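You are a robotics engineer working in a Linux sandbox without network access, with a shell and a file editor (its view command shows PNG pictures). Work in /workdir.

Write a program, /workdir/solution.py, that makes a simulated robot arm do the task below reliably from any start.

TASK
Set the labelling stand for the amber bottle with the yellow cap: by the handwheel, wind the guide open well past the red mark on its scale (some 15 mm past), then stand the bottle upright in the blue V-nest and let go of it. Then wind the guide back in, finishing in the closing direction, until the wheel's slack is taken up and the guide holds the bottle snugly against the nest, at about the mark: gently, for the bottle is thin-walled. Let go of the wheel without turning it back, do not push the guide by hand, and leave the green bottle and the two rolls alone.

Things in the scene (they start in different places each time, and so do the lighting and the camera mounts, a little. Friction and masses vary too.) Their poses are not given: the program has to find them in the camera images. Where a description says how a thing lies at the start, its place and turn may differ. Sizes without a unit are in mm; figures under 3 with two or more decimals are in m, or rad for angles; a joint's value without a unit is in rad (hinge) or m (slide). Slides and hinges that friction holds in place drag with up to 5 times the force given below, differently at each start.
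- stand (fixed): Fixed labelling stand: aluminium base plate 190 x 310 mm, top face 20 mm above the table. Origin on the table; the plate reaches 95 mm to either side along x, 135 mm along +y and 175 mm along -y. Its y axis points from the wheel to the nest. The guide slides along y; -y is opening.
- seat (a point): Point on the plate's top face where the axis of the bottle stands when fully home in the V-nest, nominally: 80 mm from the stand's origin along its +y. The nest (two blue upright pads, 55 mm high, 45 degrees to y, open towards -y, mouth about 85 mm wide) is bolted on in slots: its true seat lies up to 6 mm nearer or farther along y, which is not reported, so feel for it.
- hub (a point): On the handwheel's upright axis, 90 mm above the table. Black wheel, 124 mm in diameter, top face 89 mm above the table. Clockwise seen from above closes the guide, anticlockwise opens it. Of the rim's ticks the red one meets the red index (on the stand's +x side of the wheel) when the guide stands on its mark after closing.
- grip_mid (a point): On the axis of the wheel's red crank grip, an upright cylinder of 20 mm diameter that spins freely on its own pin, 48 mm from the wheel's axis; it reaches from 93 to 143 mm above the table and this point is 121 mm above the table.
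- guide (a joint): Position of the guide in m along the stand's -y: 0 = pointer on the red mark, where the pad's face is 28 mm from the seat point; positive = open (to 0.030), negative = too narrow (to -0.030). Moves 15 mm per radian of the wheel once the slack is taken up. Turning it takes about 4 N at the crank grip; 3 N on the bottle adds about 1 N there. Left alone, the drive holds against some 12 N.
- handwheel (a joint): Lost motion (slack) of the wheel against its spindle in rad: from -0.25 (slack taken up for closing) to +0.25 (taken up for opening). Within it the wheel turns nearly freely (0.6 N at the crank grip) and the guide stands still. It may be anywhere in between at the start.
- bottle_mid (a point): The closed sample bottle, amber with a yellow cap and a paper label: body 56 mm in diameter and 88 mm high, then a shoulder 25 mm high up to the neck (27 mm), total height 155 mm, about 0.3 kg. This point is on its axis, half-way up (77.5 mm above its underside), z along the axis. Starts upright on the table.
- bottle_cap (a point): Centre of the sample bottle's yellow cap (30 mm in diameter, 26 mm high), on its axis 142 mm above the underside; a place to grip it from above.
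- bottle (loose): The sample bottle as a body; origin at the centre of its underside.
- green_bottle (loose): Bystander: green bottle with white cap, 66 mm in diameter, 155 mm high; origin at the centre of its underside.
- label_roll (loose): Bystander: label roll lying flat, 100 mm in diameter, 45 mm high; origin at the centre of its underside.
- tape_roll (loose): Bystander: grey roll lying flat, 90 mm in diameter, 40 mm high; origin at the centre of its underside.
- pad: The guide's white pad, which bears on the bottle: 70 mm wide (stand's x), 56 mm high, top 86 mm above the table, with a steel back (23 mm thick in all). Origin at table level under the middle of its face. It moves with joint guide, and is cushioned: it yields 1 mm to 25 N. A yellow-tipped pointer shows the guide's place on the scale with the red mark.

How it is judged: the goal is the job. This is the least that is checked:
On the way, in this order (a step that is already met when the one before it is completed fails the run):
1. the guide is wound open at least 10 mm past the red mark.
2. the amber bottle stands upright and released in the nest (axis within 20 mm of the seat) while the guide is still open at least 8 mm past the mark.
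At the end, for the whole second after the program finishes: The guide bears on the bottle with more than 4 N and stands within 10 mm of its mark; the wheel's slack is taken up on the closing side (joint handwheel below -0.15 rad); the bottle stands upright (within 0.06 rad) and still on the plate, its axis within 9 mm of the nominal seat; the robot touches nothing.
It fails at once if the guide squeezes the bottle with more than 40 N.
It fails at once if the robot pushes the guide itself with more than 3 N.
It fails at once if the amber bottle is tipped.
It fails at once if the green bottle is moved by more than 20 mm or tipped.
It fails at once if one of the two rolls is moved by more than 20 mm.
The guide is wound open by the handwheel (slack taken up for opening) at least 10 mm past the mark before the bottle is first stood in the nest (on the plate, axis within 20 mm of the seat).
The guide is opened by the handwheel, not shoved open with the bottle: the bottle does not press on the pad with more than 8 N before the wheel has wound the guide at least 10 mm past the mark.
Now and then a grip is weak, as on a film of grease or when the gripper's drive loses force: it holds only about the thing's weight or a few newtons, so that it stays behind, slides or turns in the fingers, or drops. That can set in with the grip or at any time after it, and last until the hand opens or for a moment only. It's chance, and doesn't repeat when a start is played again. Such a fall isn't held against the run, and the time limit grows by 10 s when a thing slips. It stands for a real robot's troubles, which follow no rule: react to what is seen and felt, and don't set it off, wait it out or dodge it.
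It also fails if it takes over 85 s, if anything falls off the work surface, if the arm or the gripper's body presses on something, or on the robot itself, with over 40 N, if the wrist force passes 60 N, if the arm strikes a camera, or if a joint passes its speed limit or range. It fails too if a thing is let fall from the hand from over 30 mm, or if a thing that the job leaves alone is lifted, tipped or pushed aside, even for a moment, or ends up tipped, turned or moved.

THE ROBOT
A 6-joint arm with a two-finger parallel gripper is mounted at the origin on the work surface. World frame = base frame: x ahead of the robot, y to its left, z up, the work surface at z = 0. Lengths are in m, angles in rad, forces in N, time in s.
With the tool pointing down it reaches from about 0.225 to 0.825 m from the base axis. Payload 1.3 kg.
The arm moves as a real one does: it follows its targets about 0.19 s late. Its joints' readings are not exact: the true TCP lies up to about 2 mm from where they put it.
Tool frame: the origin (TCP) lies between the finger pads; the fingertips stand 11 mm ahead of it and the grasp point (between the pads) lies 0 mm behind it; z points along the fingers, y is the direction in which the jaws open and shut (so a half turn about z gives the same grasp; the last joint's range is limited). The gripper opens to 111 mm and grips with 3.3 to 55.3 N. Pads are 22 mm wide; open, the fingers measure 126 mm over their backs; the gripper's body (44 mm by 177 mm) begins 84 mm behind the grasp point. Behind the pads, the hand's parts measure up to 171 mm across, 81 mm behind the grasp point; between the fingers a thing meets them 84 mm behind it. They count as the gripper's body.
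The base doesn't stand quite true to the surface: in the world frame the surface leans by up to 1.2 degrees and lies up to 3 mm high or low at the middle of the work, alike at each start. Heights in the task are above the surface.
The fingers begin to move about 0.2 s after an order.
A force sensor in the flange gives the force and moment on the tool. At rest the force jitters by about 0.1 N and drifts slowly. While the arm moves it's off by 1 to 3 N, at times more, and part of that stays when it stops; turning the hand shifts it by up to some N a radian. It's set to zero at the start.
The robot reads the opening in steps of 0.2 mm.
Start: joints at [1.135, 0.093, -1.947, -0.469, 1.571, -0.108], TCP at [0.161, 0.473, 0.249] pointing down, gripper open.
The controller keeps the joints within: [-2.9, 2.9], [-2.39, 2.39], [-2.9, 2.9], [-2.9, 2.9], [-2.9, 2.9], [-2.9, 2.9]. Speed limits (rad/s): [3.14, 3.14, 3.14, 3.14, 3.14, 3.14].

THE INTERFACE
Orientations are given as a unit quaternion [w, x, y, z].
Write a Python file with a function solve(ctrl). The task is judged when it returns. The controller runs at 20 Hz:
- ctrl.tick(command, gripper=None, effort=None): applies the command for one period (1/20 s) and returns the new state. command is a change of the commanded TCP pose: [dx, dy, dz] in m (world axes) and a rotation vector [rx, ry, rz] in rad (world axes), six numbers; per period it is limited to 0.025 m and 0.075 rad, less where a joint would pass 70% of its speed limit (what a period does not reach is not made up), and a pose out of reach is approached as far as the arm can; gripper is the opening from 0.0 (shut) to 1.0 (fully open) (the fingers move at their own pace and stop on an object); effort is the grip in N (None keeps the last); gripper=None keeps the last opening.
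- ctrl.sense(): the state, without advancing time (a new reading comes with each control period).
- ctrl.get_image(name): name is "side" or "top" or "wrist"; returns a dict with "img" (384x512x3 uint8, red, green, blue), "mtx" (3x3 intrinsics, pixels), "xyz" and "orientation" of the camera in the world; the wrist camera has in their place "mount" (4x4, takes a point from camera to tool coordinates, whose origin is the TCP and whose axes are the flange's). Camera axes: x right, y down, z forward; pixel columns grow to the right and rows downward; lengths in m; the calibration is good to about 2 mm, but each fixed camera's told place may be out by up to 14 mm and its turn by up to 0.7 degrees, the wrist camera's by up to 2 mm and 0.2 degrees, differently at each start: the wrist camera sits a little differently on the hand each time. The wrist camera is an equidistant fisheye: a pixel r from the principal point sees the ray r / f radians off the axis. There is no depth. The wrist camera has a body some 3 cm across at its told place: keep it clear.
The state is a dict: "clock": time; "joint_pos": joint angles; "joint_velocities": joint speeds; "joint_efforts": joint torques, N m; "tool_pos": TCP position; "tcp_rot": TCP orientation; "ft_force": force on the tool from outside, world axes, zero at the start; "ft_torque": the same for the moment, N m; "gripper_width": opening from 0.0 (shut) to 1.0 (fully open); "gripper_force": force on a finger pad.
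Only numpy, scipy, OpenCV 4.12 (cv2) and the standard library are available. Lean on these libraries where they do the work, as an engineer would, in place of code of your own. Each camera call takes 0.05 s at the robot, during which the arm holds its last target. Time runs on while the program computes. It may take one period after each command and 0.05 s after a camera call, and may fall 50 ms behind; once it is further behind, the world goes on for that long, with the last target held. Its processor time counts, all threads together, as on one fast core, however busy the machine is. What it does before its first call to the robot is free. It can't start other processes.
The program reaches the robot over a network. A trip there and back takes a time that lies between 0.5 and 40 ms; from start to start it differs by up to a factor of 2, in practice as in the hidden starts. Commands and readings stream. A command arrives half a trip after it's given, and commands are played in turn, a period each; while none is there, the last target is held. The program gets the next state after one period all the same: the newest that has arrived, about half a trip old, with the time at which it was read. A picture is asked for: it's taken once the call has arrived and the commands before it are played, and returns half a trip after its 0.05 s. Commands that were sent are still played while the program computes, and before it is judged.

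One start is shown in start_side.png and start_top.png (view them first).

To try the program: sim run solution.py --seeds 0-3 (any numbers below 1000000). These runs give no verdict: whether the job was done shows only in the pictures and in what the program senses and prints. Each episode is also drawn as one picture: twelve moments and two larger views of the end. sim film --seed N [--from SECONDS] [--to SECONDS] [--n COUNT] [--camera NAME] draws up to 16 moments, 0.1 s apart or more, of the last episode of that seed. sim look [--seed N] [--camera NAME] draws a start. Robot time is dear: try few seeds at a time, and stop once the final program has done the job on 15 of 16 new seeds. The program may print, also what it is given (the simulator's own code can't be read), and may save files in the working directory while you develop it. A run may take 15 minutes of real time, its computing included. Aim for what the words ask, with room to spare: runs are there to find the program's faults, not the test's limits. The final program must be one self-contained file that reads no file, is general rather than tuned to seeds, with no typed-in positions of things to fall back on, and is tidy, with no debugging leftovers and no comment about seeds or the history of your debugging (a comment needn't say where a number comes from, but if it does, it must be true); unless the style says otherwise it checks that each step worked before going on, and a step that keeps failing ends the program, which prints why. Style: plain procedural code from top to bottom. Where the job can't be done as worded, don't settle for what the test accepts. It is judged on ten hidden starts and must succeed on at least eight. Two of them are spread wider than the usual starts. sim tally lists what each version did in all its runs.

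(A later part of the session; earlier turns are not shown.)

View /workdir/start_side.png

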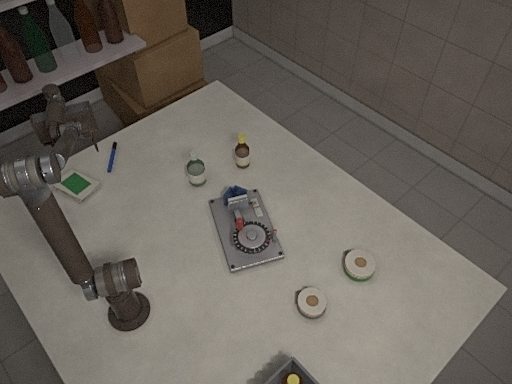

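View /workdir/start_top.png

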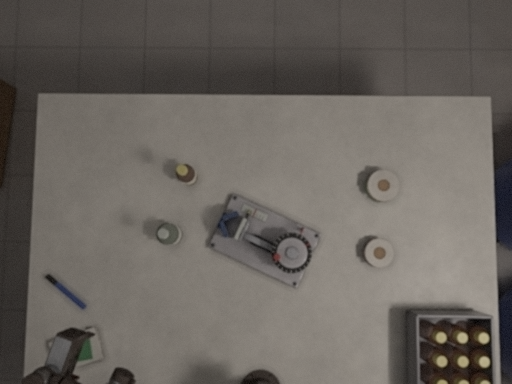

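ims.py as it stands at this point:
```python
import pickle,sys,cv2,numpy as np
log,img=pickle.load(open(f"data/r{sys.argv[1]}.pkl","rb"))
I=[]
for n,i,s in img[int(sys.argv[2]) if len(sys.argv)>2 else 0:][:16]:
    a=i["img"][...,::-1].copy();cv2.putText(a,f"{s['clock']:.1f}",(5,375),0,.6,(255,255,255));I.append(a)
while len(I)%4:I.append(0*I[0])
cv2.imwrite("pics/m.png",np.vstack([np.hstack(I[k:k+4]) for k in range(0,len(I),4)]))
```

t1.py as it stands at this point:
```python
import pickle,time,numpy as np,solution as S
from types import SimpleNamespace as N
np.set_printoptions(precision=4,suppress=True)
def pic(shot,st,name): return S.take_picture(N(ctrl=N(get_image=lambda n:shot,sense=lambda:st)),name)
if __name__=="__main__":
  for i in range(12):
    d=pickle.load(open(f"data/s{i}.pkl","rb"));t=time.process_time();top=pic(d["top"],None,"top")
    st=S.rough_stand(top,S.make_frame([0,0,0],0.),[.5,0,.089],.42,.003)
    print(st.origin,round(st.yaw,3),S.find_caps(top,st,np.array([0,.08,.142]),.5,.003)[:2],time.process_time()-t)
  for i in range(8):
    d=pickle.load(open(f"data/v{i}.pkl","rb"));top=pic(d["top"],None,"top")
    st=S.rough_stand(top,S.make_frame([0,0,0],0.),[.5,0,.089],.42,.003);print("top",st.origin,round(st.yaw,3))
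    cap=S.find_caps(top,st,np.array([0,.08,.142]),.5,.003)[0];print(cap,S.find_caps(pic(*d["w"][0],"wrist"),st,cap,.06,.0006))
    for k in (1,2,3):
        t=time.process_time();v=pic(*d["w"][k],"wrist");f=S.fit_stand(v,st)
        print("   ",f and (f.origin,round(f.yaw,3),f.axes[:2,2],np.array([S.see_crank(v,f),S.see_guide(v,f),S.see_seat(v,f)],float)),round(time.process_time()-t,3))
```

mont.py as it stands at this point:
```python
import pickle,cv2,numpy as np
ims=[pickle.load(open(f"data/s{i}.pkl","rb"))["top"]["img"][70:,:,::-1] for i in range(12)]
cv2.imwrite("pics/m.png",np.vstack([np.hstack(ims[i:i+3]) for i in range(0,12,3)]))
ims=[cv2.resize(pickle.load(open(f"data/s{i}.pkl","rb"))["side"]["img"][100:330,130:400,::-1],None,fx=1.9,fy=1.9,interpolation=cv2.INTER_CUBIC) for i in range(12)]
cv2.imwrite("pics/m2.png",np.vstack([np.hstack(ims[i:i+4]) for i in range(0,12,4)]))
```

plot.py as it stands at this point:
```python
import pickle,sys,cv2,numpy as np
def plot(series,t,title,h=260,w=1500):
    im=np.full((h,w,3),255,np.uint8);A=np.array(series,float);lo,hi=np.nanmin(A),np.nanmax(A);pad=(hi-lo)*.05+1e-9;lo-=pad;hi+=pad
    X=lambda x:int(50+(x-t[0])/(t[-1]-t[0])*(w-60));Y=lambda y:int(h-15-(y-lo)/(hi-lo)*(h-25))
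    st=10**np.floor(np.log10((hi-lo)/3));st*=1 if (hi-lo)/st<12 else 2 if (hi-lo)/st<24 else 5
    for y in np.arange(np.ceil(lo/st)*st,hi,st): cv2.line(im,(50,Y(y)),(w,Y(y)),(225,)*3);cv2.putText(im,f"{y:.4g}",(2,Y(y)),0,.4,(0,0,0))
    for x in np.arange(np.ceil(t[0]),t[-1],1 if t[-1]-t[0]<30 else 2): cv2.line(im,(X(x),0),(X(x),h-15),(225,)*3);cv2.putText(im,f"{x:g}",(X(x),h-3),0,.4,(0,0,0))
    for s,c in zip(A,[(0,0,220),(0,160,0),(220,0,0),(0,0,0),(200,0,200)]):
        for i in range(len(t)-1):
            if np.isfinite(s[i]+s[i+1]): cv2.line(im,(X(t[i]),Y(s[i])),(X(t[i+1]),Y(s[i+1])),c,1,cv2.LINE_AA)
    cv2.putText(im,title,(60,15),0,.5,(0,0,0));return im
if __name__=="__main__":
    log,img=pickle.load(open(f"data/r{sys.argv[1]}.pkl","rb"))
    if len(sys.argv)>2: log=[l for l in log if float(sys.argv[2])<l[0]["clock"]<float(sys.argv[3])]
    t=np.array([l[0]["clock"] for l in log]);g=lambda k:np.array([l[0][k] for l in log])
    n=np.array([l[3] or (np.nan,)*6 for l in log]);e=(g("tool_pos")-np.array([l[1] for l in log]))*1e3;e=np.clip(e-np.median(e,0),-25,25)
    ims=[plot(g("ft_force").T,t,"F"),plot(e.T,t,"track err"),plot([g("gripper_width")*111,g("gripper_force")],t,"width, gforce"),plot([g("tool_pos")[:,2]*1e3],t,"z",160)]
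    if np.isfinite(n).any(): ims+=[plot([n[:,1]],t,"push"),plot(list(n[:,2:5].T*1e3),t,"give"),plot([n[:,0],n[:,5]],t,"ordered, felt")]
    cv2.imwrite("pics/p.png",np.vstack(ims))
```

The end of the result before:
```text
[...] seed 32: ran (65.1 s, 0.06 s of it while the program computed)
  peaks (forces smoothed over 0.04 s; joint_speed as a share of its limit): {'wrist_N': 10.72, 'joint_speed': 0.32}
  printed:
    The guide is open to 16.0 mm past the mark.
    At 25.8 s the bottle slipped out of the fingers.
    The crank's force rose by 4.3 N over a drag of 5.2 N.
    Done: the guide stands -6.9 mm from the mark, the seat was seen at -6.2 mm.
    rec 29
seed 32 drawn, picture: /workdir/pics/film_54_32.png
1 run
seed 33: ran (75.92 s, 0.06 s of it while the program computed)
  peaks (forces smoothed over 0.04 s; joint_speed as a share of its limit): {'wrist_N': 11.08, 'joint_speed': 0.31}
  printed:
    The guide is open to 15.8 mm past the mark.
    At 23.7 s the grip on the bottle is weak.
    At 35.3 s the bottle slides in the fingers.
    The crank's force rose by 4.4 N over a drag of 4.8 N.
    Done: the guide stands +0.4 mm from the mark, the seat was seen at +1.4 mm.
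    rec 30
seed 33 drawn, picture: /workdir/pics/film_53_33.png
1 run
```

```bash
cd /workdir; python3 ims.py 29 6; python3 plot.py 29 20 45; python3 - <<'E'
from t1 import *
log,img=pickle.load(open("data/r27.pkl","rb"))
top=pic(img[0][1],None,"top");st=S.rough_stand(top,S.make_frame([0,0,0],0.),[.525,0,.089],.42,.003);print(S.lone_caps(top,st))
E
```

View /workdir/pics/m.png

```text
[array([0.2002, 0.1067, 0.142 ])]
```

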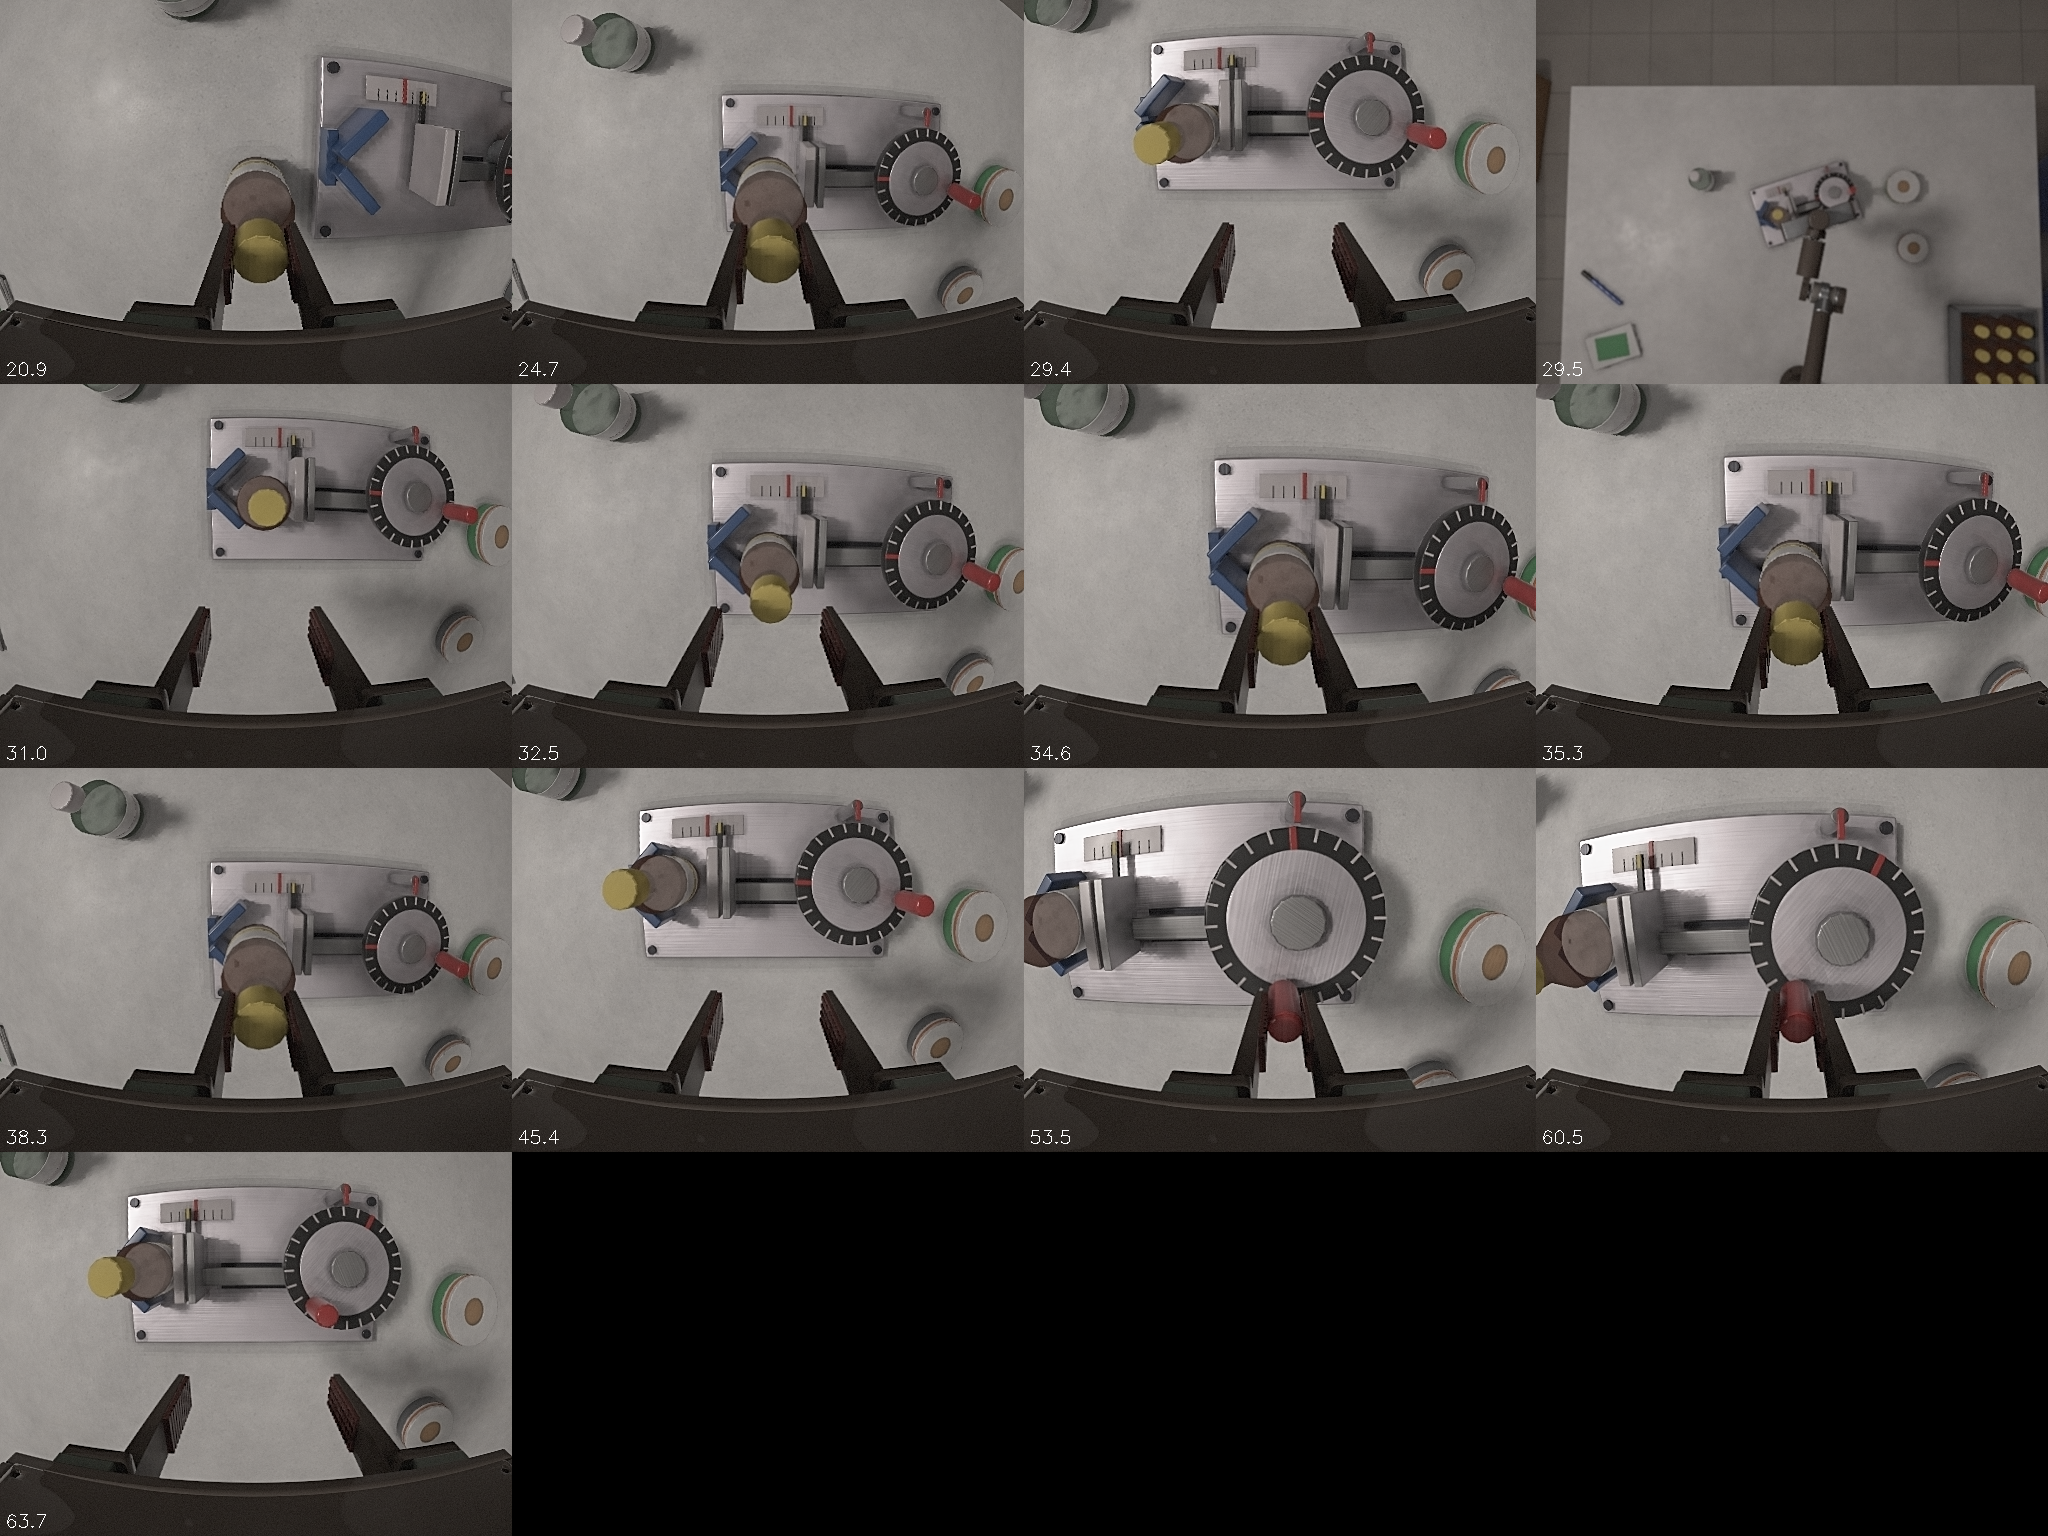

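```bash
cd /workdir; sim run solution.py --seeds 1000-1007 > fa; grep -v picture fa | grep -v printed
```

```text
seed 1000: ran (50.2 s)
  peaks (forces smoothed over 0.04 s; joint_speed as a share of its limit): {'wrist_N': 9.5, 'joint_speed': 0.29}
    The guide is open to 16.1 mm past the mark.
    The crank's force rose by 4.4 N over a drag of 4.2 N.
    Done: the guide stands +3.4 mm from the mark, the seat was seen at +3.2 mm.
seed 1001: ran (51.81 s)
  peaks (forces smoothed over 0.04 s; joint_speed as a share of its limit): {'wrist_N': 15.04, 'joint_speed': 0.36}
    The guide is open to 14.8 mm past the mark.
    The crank's force rose by 4.3 N over a drag of 4.6 N.
    Done: the guide stands +2.5 mm from the mark, the seat was seen at +2.6 mm.
seed 1002: ran (51.39 s, 0.05 s of it while the program computed)
  peaks (forces smoothed over 0.04 s; joint_speed as a share of its limit): {'wrist_N': 12.49, 'joint_speed': 0.32}
    The guide is open to 16.2 mm past the mark.
    The crank's force rose by 4.5 N over a drag of 4.7 N.
    Done: the guide stands -2.0 mm from the mark, the seat was seen at -1.2 mm.
seed 1003: ran (51.89 s, 0.05 s of it while the program computed)
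  peaks (forces smoothed over 0.04 s; joint_speed as a share of its limit): {'wrist_N': 11.93, 'joint_speed': 0.31}
    The guide is open to 16.3 mm past the mark.
    The crank's force rose by 4.5 N over a drag of 3.9 N.
    Done: the guide stands -4.0 mm from the mark, the seat was seen at -3.8 mm.
seed 1004: ran (53.95 s)
  peaks (forces smoothed over 0.04 s; joint_speed as a share of its limit): {'wrist_N': 13.36, 'joint_speed': 0.37}
    The guide is open to 16.2 mm past the mark.
    The crank's force rose by 4.4 N over a drag of 3.9 N.
    Done: the guide stands -4.2 mm from the mark, the seat was seen at -4.8 mm.
seed 1005: ran (50.8 s)
  peaks (forces smoothed over 0.04 s; joint_speed as a share of its limit): {'wrist_N': 13.51, 'joint_speed': 0.33}
    The guide is open to 16.0 mm past the mark.
    The crank's force rose by 4.4 N over a drag of 4.0 N.
    Done: the guide stands -6.0 mm from the mark, the seat was seen at -6.4 mm.
seed 1006: ran (52.41 s)
  peaks (forces smoothed over 0.04 s; joint_speed as a share of its limit): {'wrist_N': 10.18, 'joint_speed': 0.34}
    The guide is open to 15.8 mm past the mark.
    The crank's force rose by 4.3 N over a drag of 4.6 N.
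    Done: the guide stands +0.8 mm from the mark, the seat was seen at +1.2 mm.
seed 1007: ran (55.19 s)
  peaks (forces smoothed over 0.04 s; joint_speed as a share of its limit): {'wrist_N': 10.75, 'joint_speed': 0.3}
    The guide is open to 16.1 mm past the mark.
    The crank's force rose by 4.9 N over a drag of 4.0 N.
    Done: the guide stands -5.9 mm from the mark, the seat was seen at -5.4 mm.
8 run
```

```bash
cd /workdir; sim run solution.py --seeds 1008-1015 > fb; grep -v picture fb | grep -v printed; python3 - <<'E'
import re,cv2,numpy as np
P=re.findall(r"picture: (\S+)",open("fa").read()+open("fb").read())
I=[]
for p in P:
    a=cv2.imread(p);w=a[675:,:600][60:330,90:450];t=a[675:,600:][100:370,120:480]
    I.append(np.hstack([w,t]))
cv2.imwrite("pics/m.png",np.vstack([np.hstack(I[k:k+2]) for k in range(0,8,2)]))
cv2.imwrite("pics/m2.png",np.vstack([np.hstack(I[k:k+2]) for k in range(8,16,2)]))
# start / late side frames: bystander motion would show up in the difference
D=[]
for p in P:
    a=cv2.imread(p).astype(int);s,e=a[:225,:300],a[450:675,900:1200]
    D.append(cv2.resize(np.dstack([e[...,1],e[...,1],s[...,1]])[60:210,80:260].astype(np.uint8),None,fx=2.6,fy=2.6,interpolation=cv2.INTER_CUBIC))
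cv2.imwrite("pics/p.png",np.vstack([np.hstack(D[k:k+4]) for k in range(0,16,4)]))
E
sim tally solution.py
```

View /workdir/pics/m.png

View /workdir/pics/m2.png

View /workdir/pics/p.png

```text
seed 1008: ran (53.69 s, 0.05 s of it while the program computed)
  peaks (forces smoothed over 0.04 s; joint_speed as a share of its limit): {'wrist_N': 12.09, 'joint_speed': 0.31}
    The guide is open to 16.3 mm past the mark.
    The crank's force rose by 4.5 N over a drag of 4.8 N.
    Done: the guide stands -4.9 mm from the mark, the seat was seen at -5.0 mm.
seed 1009: ran (52.43 s, 0.05 s of it while the program computed)
  peaks (forces smoothed over 0.04 s; joint_speed as a share of its limit): {'wrist_N': 15.31, 'joint_speed': 0.32}
    The guide is open to 16.1 mm past the mark.
    The crank's force rose by 4.2 N over a drag of 4.0 N.
    Done: the guide stands -1.8 mm from the mark, the seat was seen at -1.8 mm.
seed 1010: ran (53.96 s)
  peaks (forces smoothed over 0.04 s; joint_speed as a share of its limit): {'wrist_N': 13.28, 'joint_speed': 0.34}
    The guide is open to 14.5 mm past the mark.
    The crank's force rose by 4.7 N over a drag of 4.2 N.
    Done: the guide stands -4.2 mm from the mark, the seat was seen at -3.4 mm.
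seed 1011: ran (50.18 s, 0.05 s of it while the program computed)
  peaks (forces smoothed over 0.04 s; joint_speed as a share of its limit): {'wrist_N': 11.29, 'joint_speed': 0.28}
    The guide is open to 16.1 mm past the mark.
    The crank's force rose by 4.3 N over a drag of 4.9 N.
    Done: the guide stands +0.5 mm from the mark, the seat was seen at +0.8 mm.
seed 1012: ran (49.64 s)
  peaks (forces smoothed over 0.04 s; joint_speed as a share of its limit): {'wrist_N': 12.04, 'joint_speed': 0.33}
    The guide is open to 16.3 mm past the mark.
    The crank's force rose by 4.3 N over a drag of 3.9 N.
    Done: the guide stands -2.2 mm from the mark, the seat was seen at -3.0 mm.
seed 1013: ran (51.54 s)
  peaks (forces smoothed over 0.04 s; joint_speed as a share of its limit): {'wrist_N': 9.77, 'joint_speed': 0.37}
    The guide is open to 16.2 mm past the mark.
    The crank's force rose by 4.7 N over a drag of 4.4 N.
    Done: the guide stands +1.8 mm from the mark, the seat was seen at +2.8 mm.
seed 1014: ran (50.25 s)
  peaks (forces smoothed over 0.04 s; joint_speed as a share of its limit): {'wrist_N': 13.27, 'joint_speed': 0.37}
    The guide is open to 15.6 mm past the mark.
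    The crank's force rose by 4.5 N over a drag of 4.9 N.
    Done: the guide stands +2.8 mm from the mark, the seat was seen at +2.8 mm.
seed 1015: ran (51.79 s)
  peaks (forces smoothed over 0.04 s; joint_speed as a share of its limit): {'wrist_N': 15.02, 'joint_speed': 0.34}
    The guide is open to 14.6 mm past the mark.
    The crank's force rose by 4.3 N over a drag of 4.4 N.
    Done: the guide stands +3.0 mm from the mark, the seat was seen at +3.2 mm.
8 run
versions 1-5: 30 runs
version 6, f2.py: 1 runs, on seeds 9; peak wrist force 14 N, highest fall 0 mm, largest shift of a thing to be left alone 0 mm
version 7, f1.py: 1 runs, on seeds 8; peak wrist force 11 N, highest fall 73 mm, largest shift of a thing to be left alone 1 mm
version 8, f4.py: 1 runs, on seeds 11; peak wrist force 10 N, highest fall 0 mm, largest shift of a thing to be left alone 0 mm
version 9, f3.py: 1 runs, on seeds 10; peak wrist force 9 N, highest fall 0 mm, largest shift of a thing to be left alone 0 mm
version 10, f3.py: 1 runs, on seeds 13; peak wrist force 12 N, highest fall 0 mm, largest shift of a thing to be left alone 0 mm
version 11, f1.py: 1 runs, on seeds 12; peak wrist force 12 N, highest fall 130 mm, largest shift of a thing to be left alone 0 mm
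version 12, f2.py: 1 runs, on seeds 9; peak wrist force 14 N, highest fall 0 mm, largest shift of a thing to be left alone 0 mm
version 13, drop.py: 3 runs, on seeds 1,4,6; peak wrist force 5 N, highest fall 24 mm, largest shift of a thing to be left alone 0 mm
version 14, dev.py: 12 runs, on seeds 20-31; peak wrist force 16 N, highest fall 0 mm, largest shift of a thing to be left alone 0 mm
version 15, f2.py: 1 runs, on seeds 32; peak wrist force 11 N, highest fall 32 mm, largest shift of a thing to be left alone 0 mm
version 16, f3.py: 1 runs, on seeds 33; peak wrist force 11 N, highest fall 0 mm, largest shift of a thing to be left alone 0 mm
version 17, solution.py as it stands: 16 runs, on seeds 1000-1015; peak wrist force 15 N, highest fall 0 mm, largest shift of a thing to be left alone 0 mm
```

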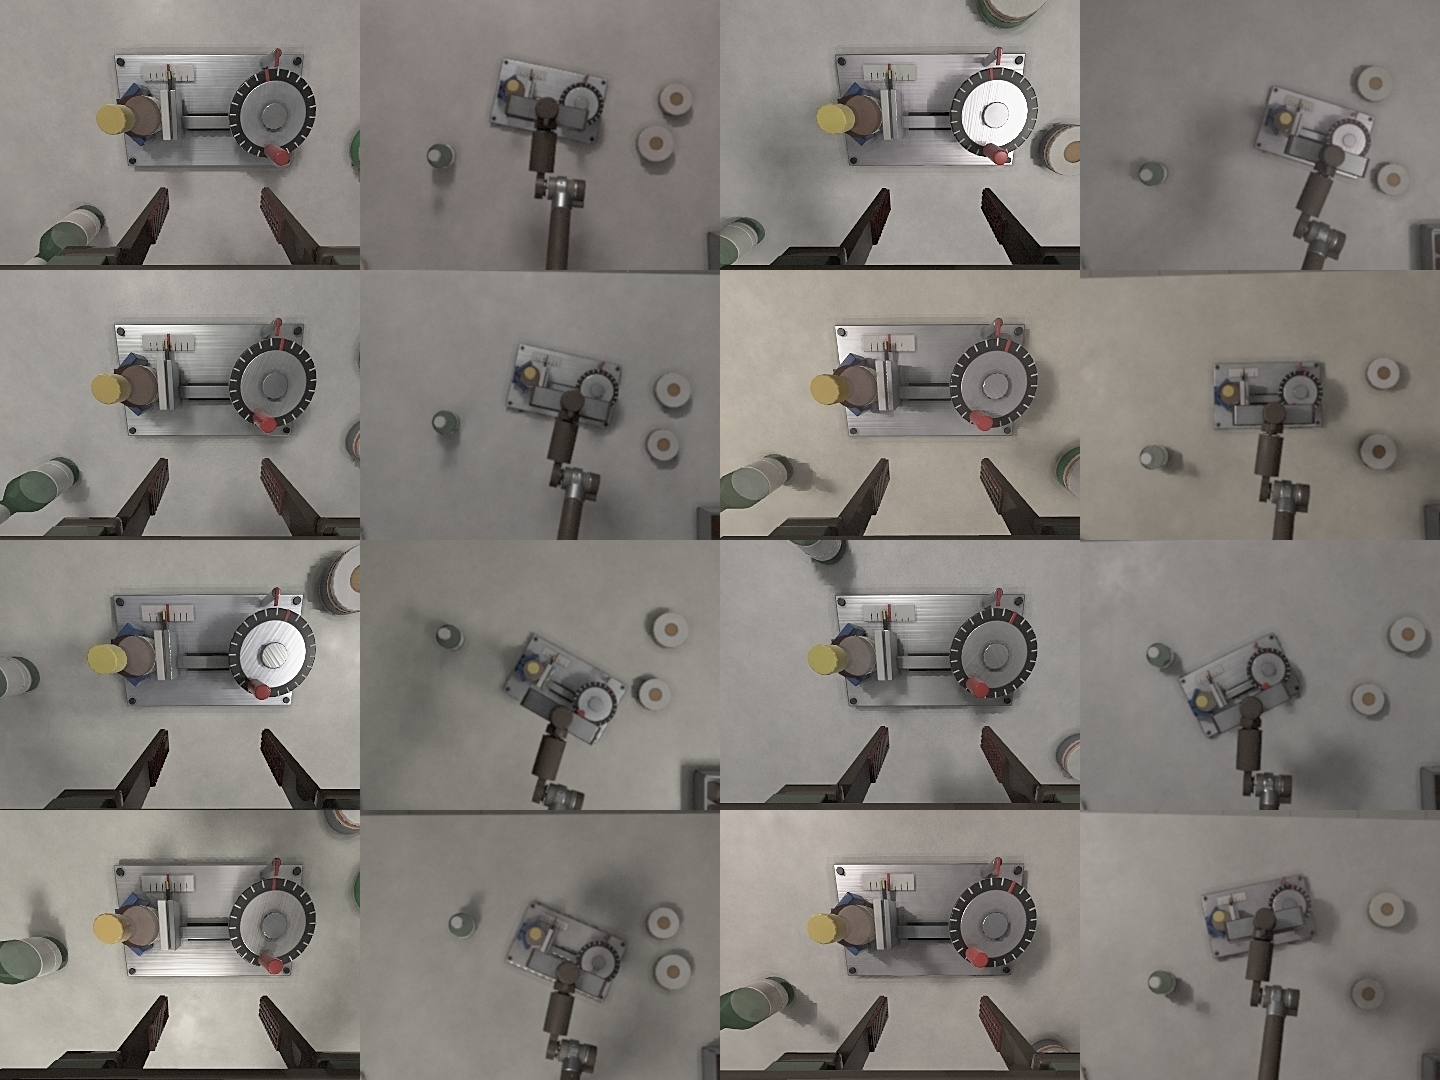

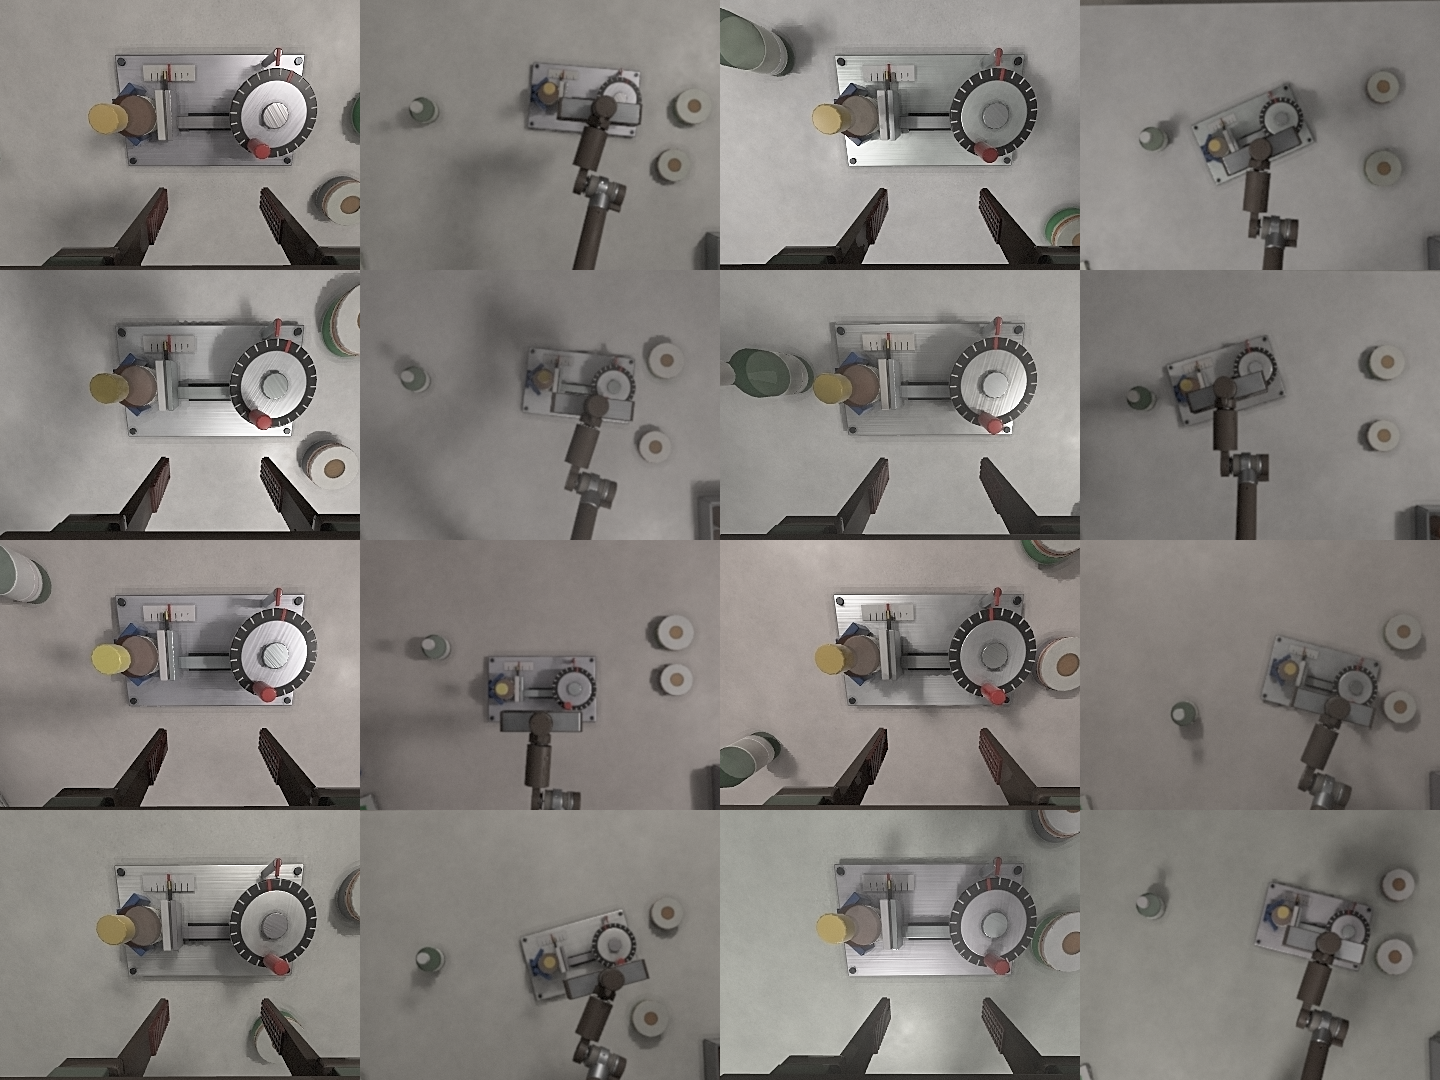

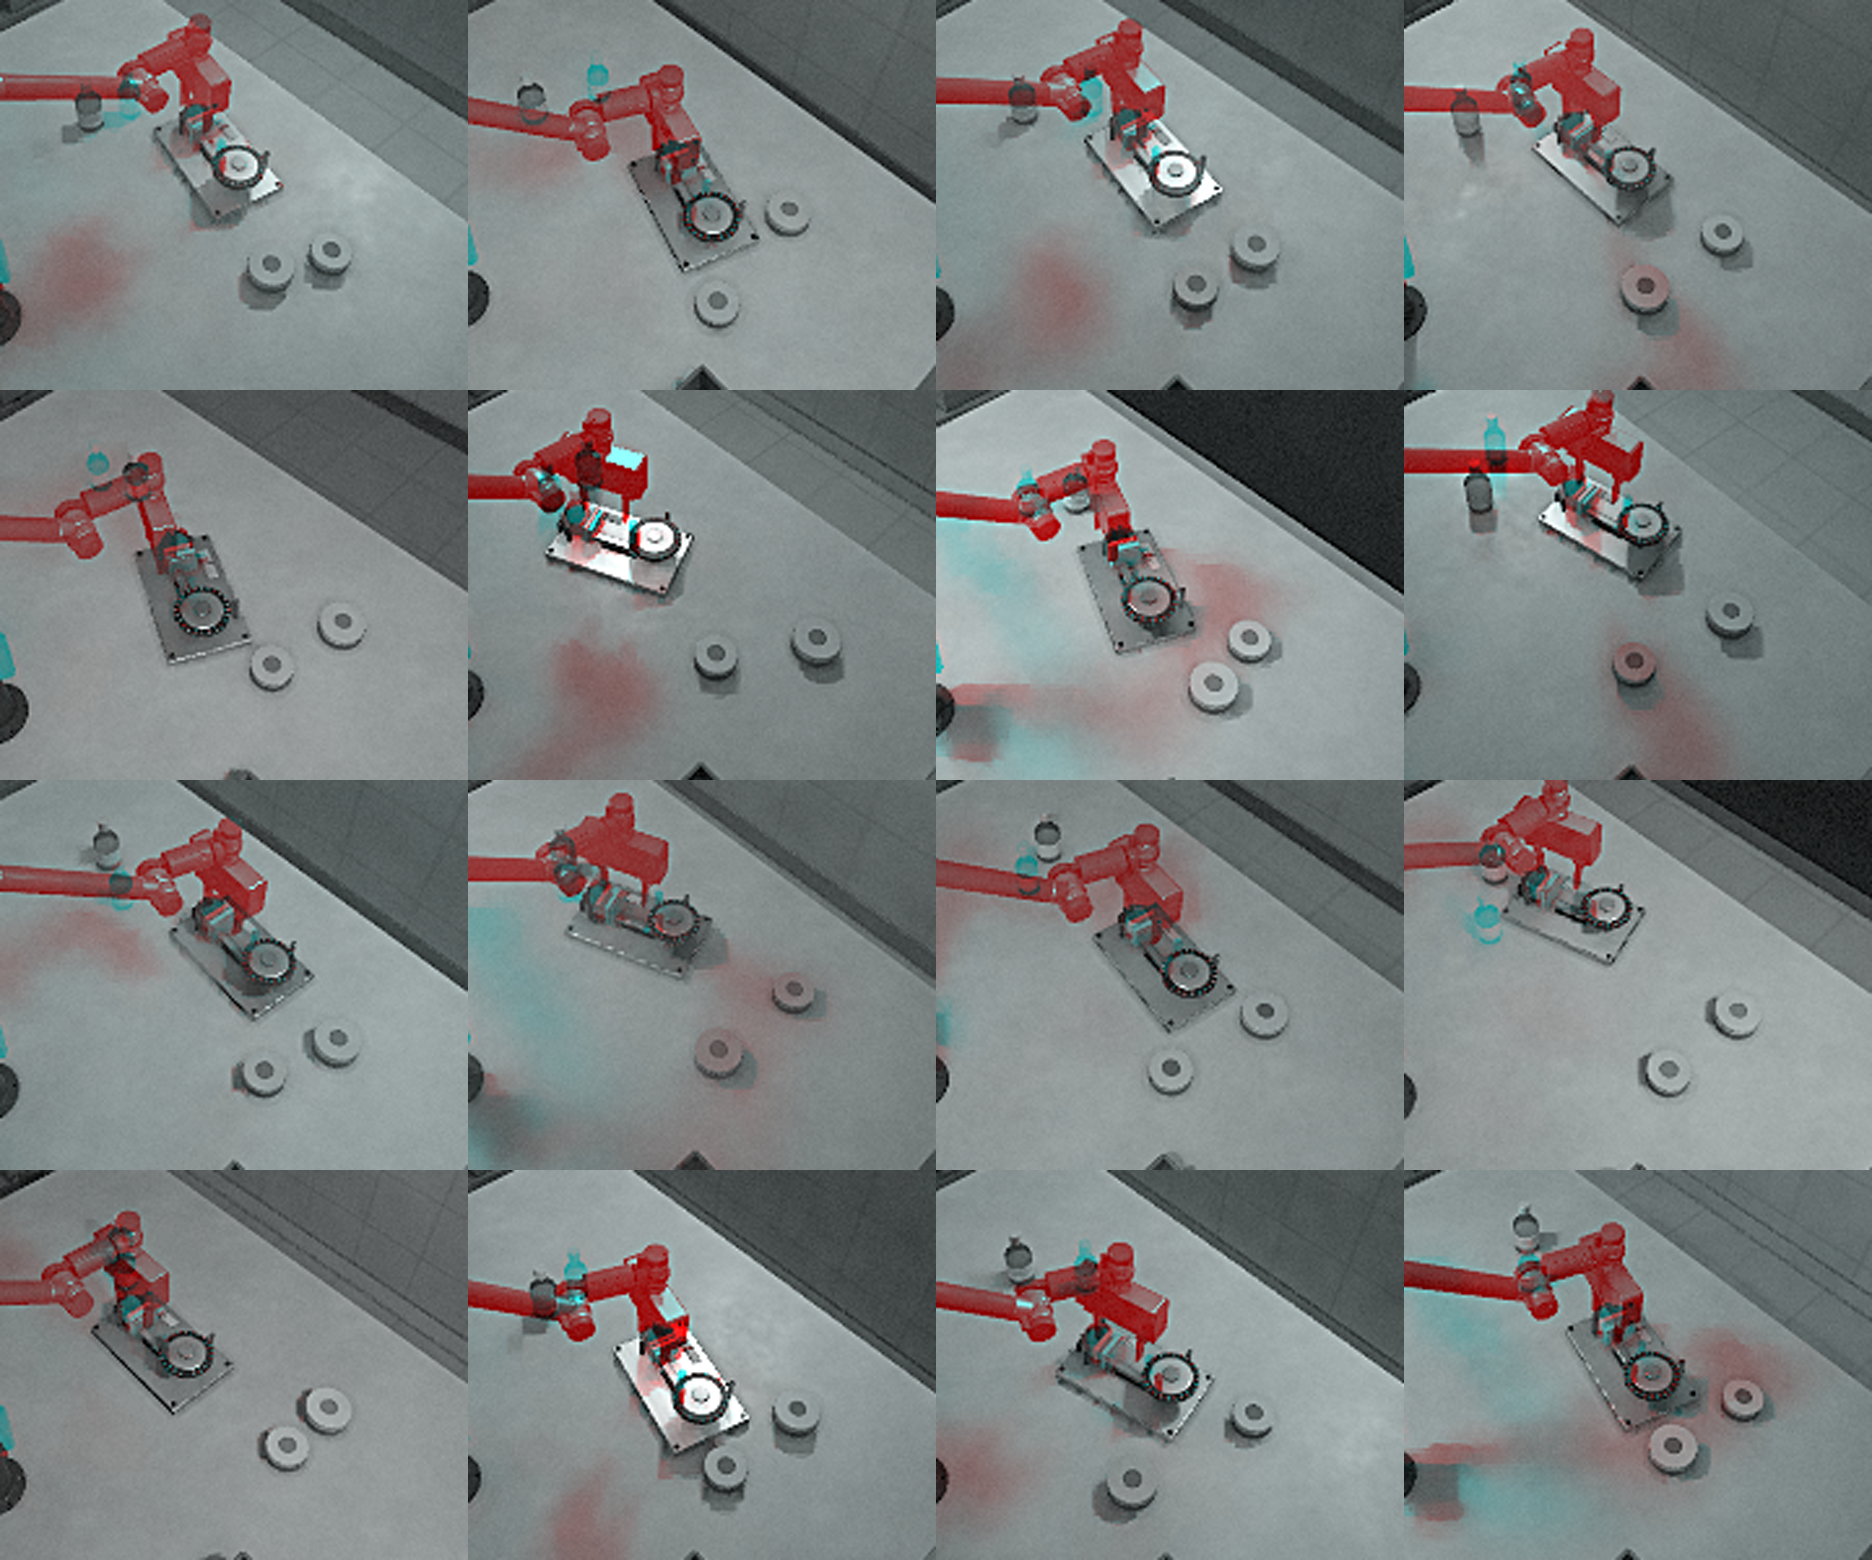

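```bash
cd /workdir; grep -n -i "dbg\|seed\|pickle\|open(" solution.py; sed -n 1,62p solution.py; mkdir -p scratch; mv c1.py c2.py dev.py drop.py f?.py geo.py grab.py ims.py lib.py mk* mont.py plot.py survey.py t?.py o? fa fb data scratch/; ls
```

```text
462:def wind_open(arm, seen):
669:            wind_open(arm, seen)
"""Set the labelling stand: wind the guide open, stand the amber bottle in the nest, wind it snug.

A fixed camera finds the stand and the bottle roughly, the wrist camera measures them. The hand
keeps one orientation throughout (pointing down, jaws along the stand's y), because turning it
shifts the force reading. Units are m, rad, N and s.
"""
from types import SimpleNamespace

import cv2
import numpy as np
from scipy.optimize import least_squares
from scipy.spatial.transform import Rotation

PERIOD = 0.05
FULL_OPENING = 0.111
MID_REACH = 0.525
TRIES = 3

# The stand, in its own frame.
PLATE_Z = 0.020
SCREWS = np.array([[x, y, 0.0225] for x in (-0.083, 0.083) for y in (0.123, -0.163)])
HUB = np.array([0.0, -0.110, 0.089])
RIM_INNER, RIM_OUTER = 0.046, 0.062
CRANK_RADIUS = 0.048
CRANK_WIDTH = 0.020
CRANK_AT_MARK = 2.9        # the crank's angle from +x when the red tick meets the index
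LEAD = 0.015               # guide travel per radian of the wheel
SLACK = 0.5
MARK = np.array([0.074, 0.046, 0.0235])      # its outer end, which the pointer never covers
POINTER = np.array([0.0615, 0.046, 0.033])
SEAT_Y = 0.080
NEST_TOP = 0.075
NEST_BACK = 0.0547         # |x| + y on the outer faces of the nest's pads, counted from the seat

# The bottle.
CAP_Z = 0.142
CAP_WIDTH = 0.030
BOTTLE_HEIGHT = 0.155

# How the job is done.
OPEN_TO = 0.016
CRANK_EFFORT = 40.0
CAP_EFFORT = 35.0
CRANK_GRIP_Z = 0.124
CAP_GRIP_Z = 0.137
TRAVEL_Z = 0.215           # the fingertips clear everything
CARRY_Z = 0.312            # the carried bottle clears everything
CAMERA_AHEAD = 0.080       # the wrist camera's offset from the TCP along the stand's x
RUN_UP = 0.006             # guide travel over which the drag is felt before the bottle is squeezed
SNUG_RISE = 4.0            # rise of the force at the crank that means about 13 N on the bottle


class Failure(Exception):
    """The job cannot be done."""


class Mishap(Exception):
    """A step went wrong in a way that is worth another try."""


# ---------------------------------------------------------------- frames and cameras

pics
scratch
solution.py
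start_side.png
start_top.png
```

```bash
cd /workdir; grep -c BOTTLE_HEIGHT solution.py; sed -i '/^BOTTLE_HEIGHT/d' solution.py; sim run solution.py --seeds 1016 | grep -v picture
```

```text
1
seed 1016: ran (52.78 s)
  peaks (forces smoothed over 0.04 s; joint_speed as a share of its limit): {'wrist_N': 15.82, 'joint_speed': 0.39}
  printed:
    The guide is open to 16.2 mm past the mark.
    The crank's force rose by 4.3 N over a drag of 4.2 N.
    Done: the guide stands -1.1 mm from the mark, the seat was seen at -0.4 mm.
1 run
```

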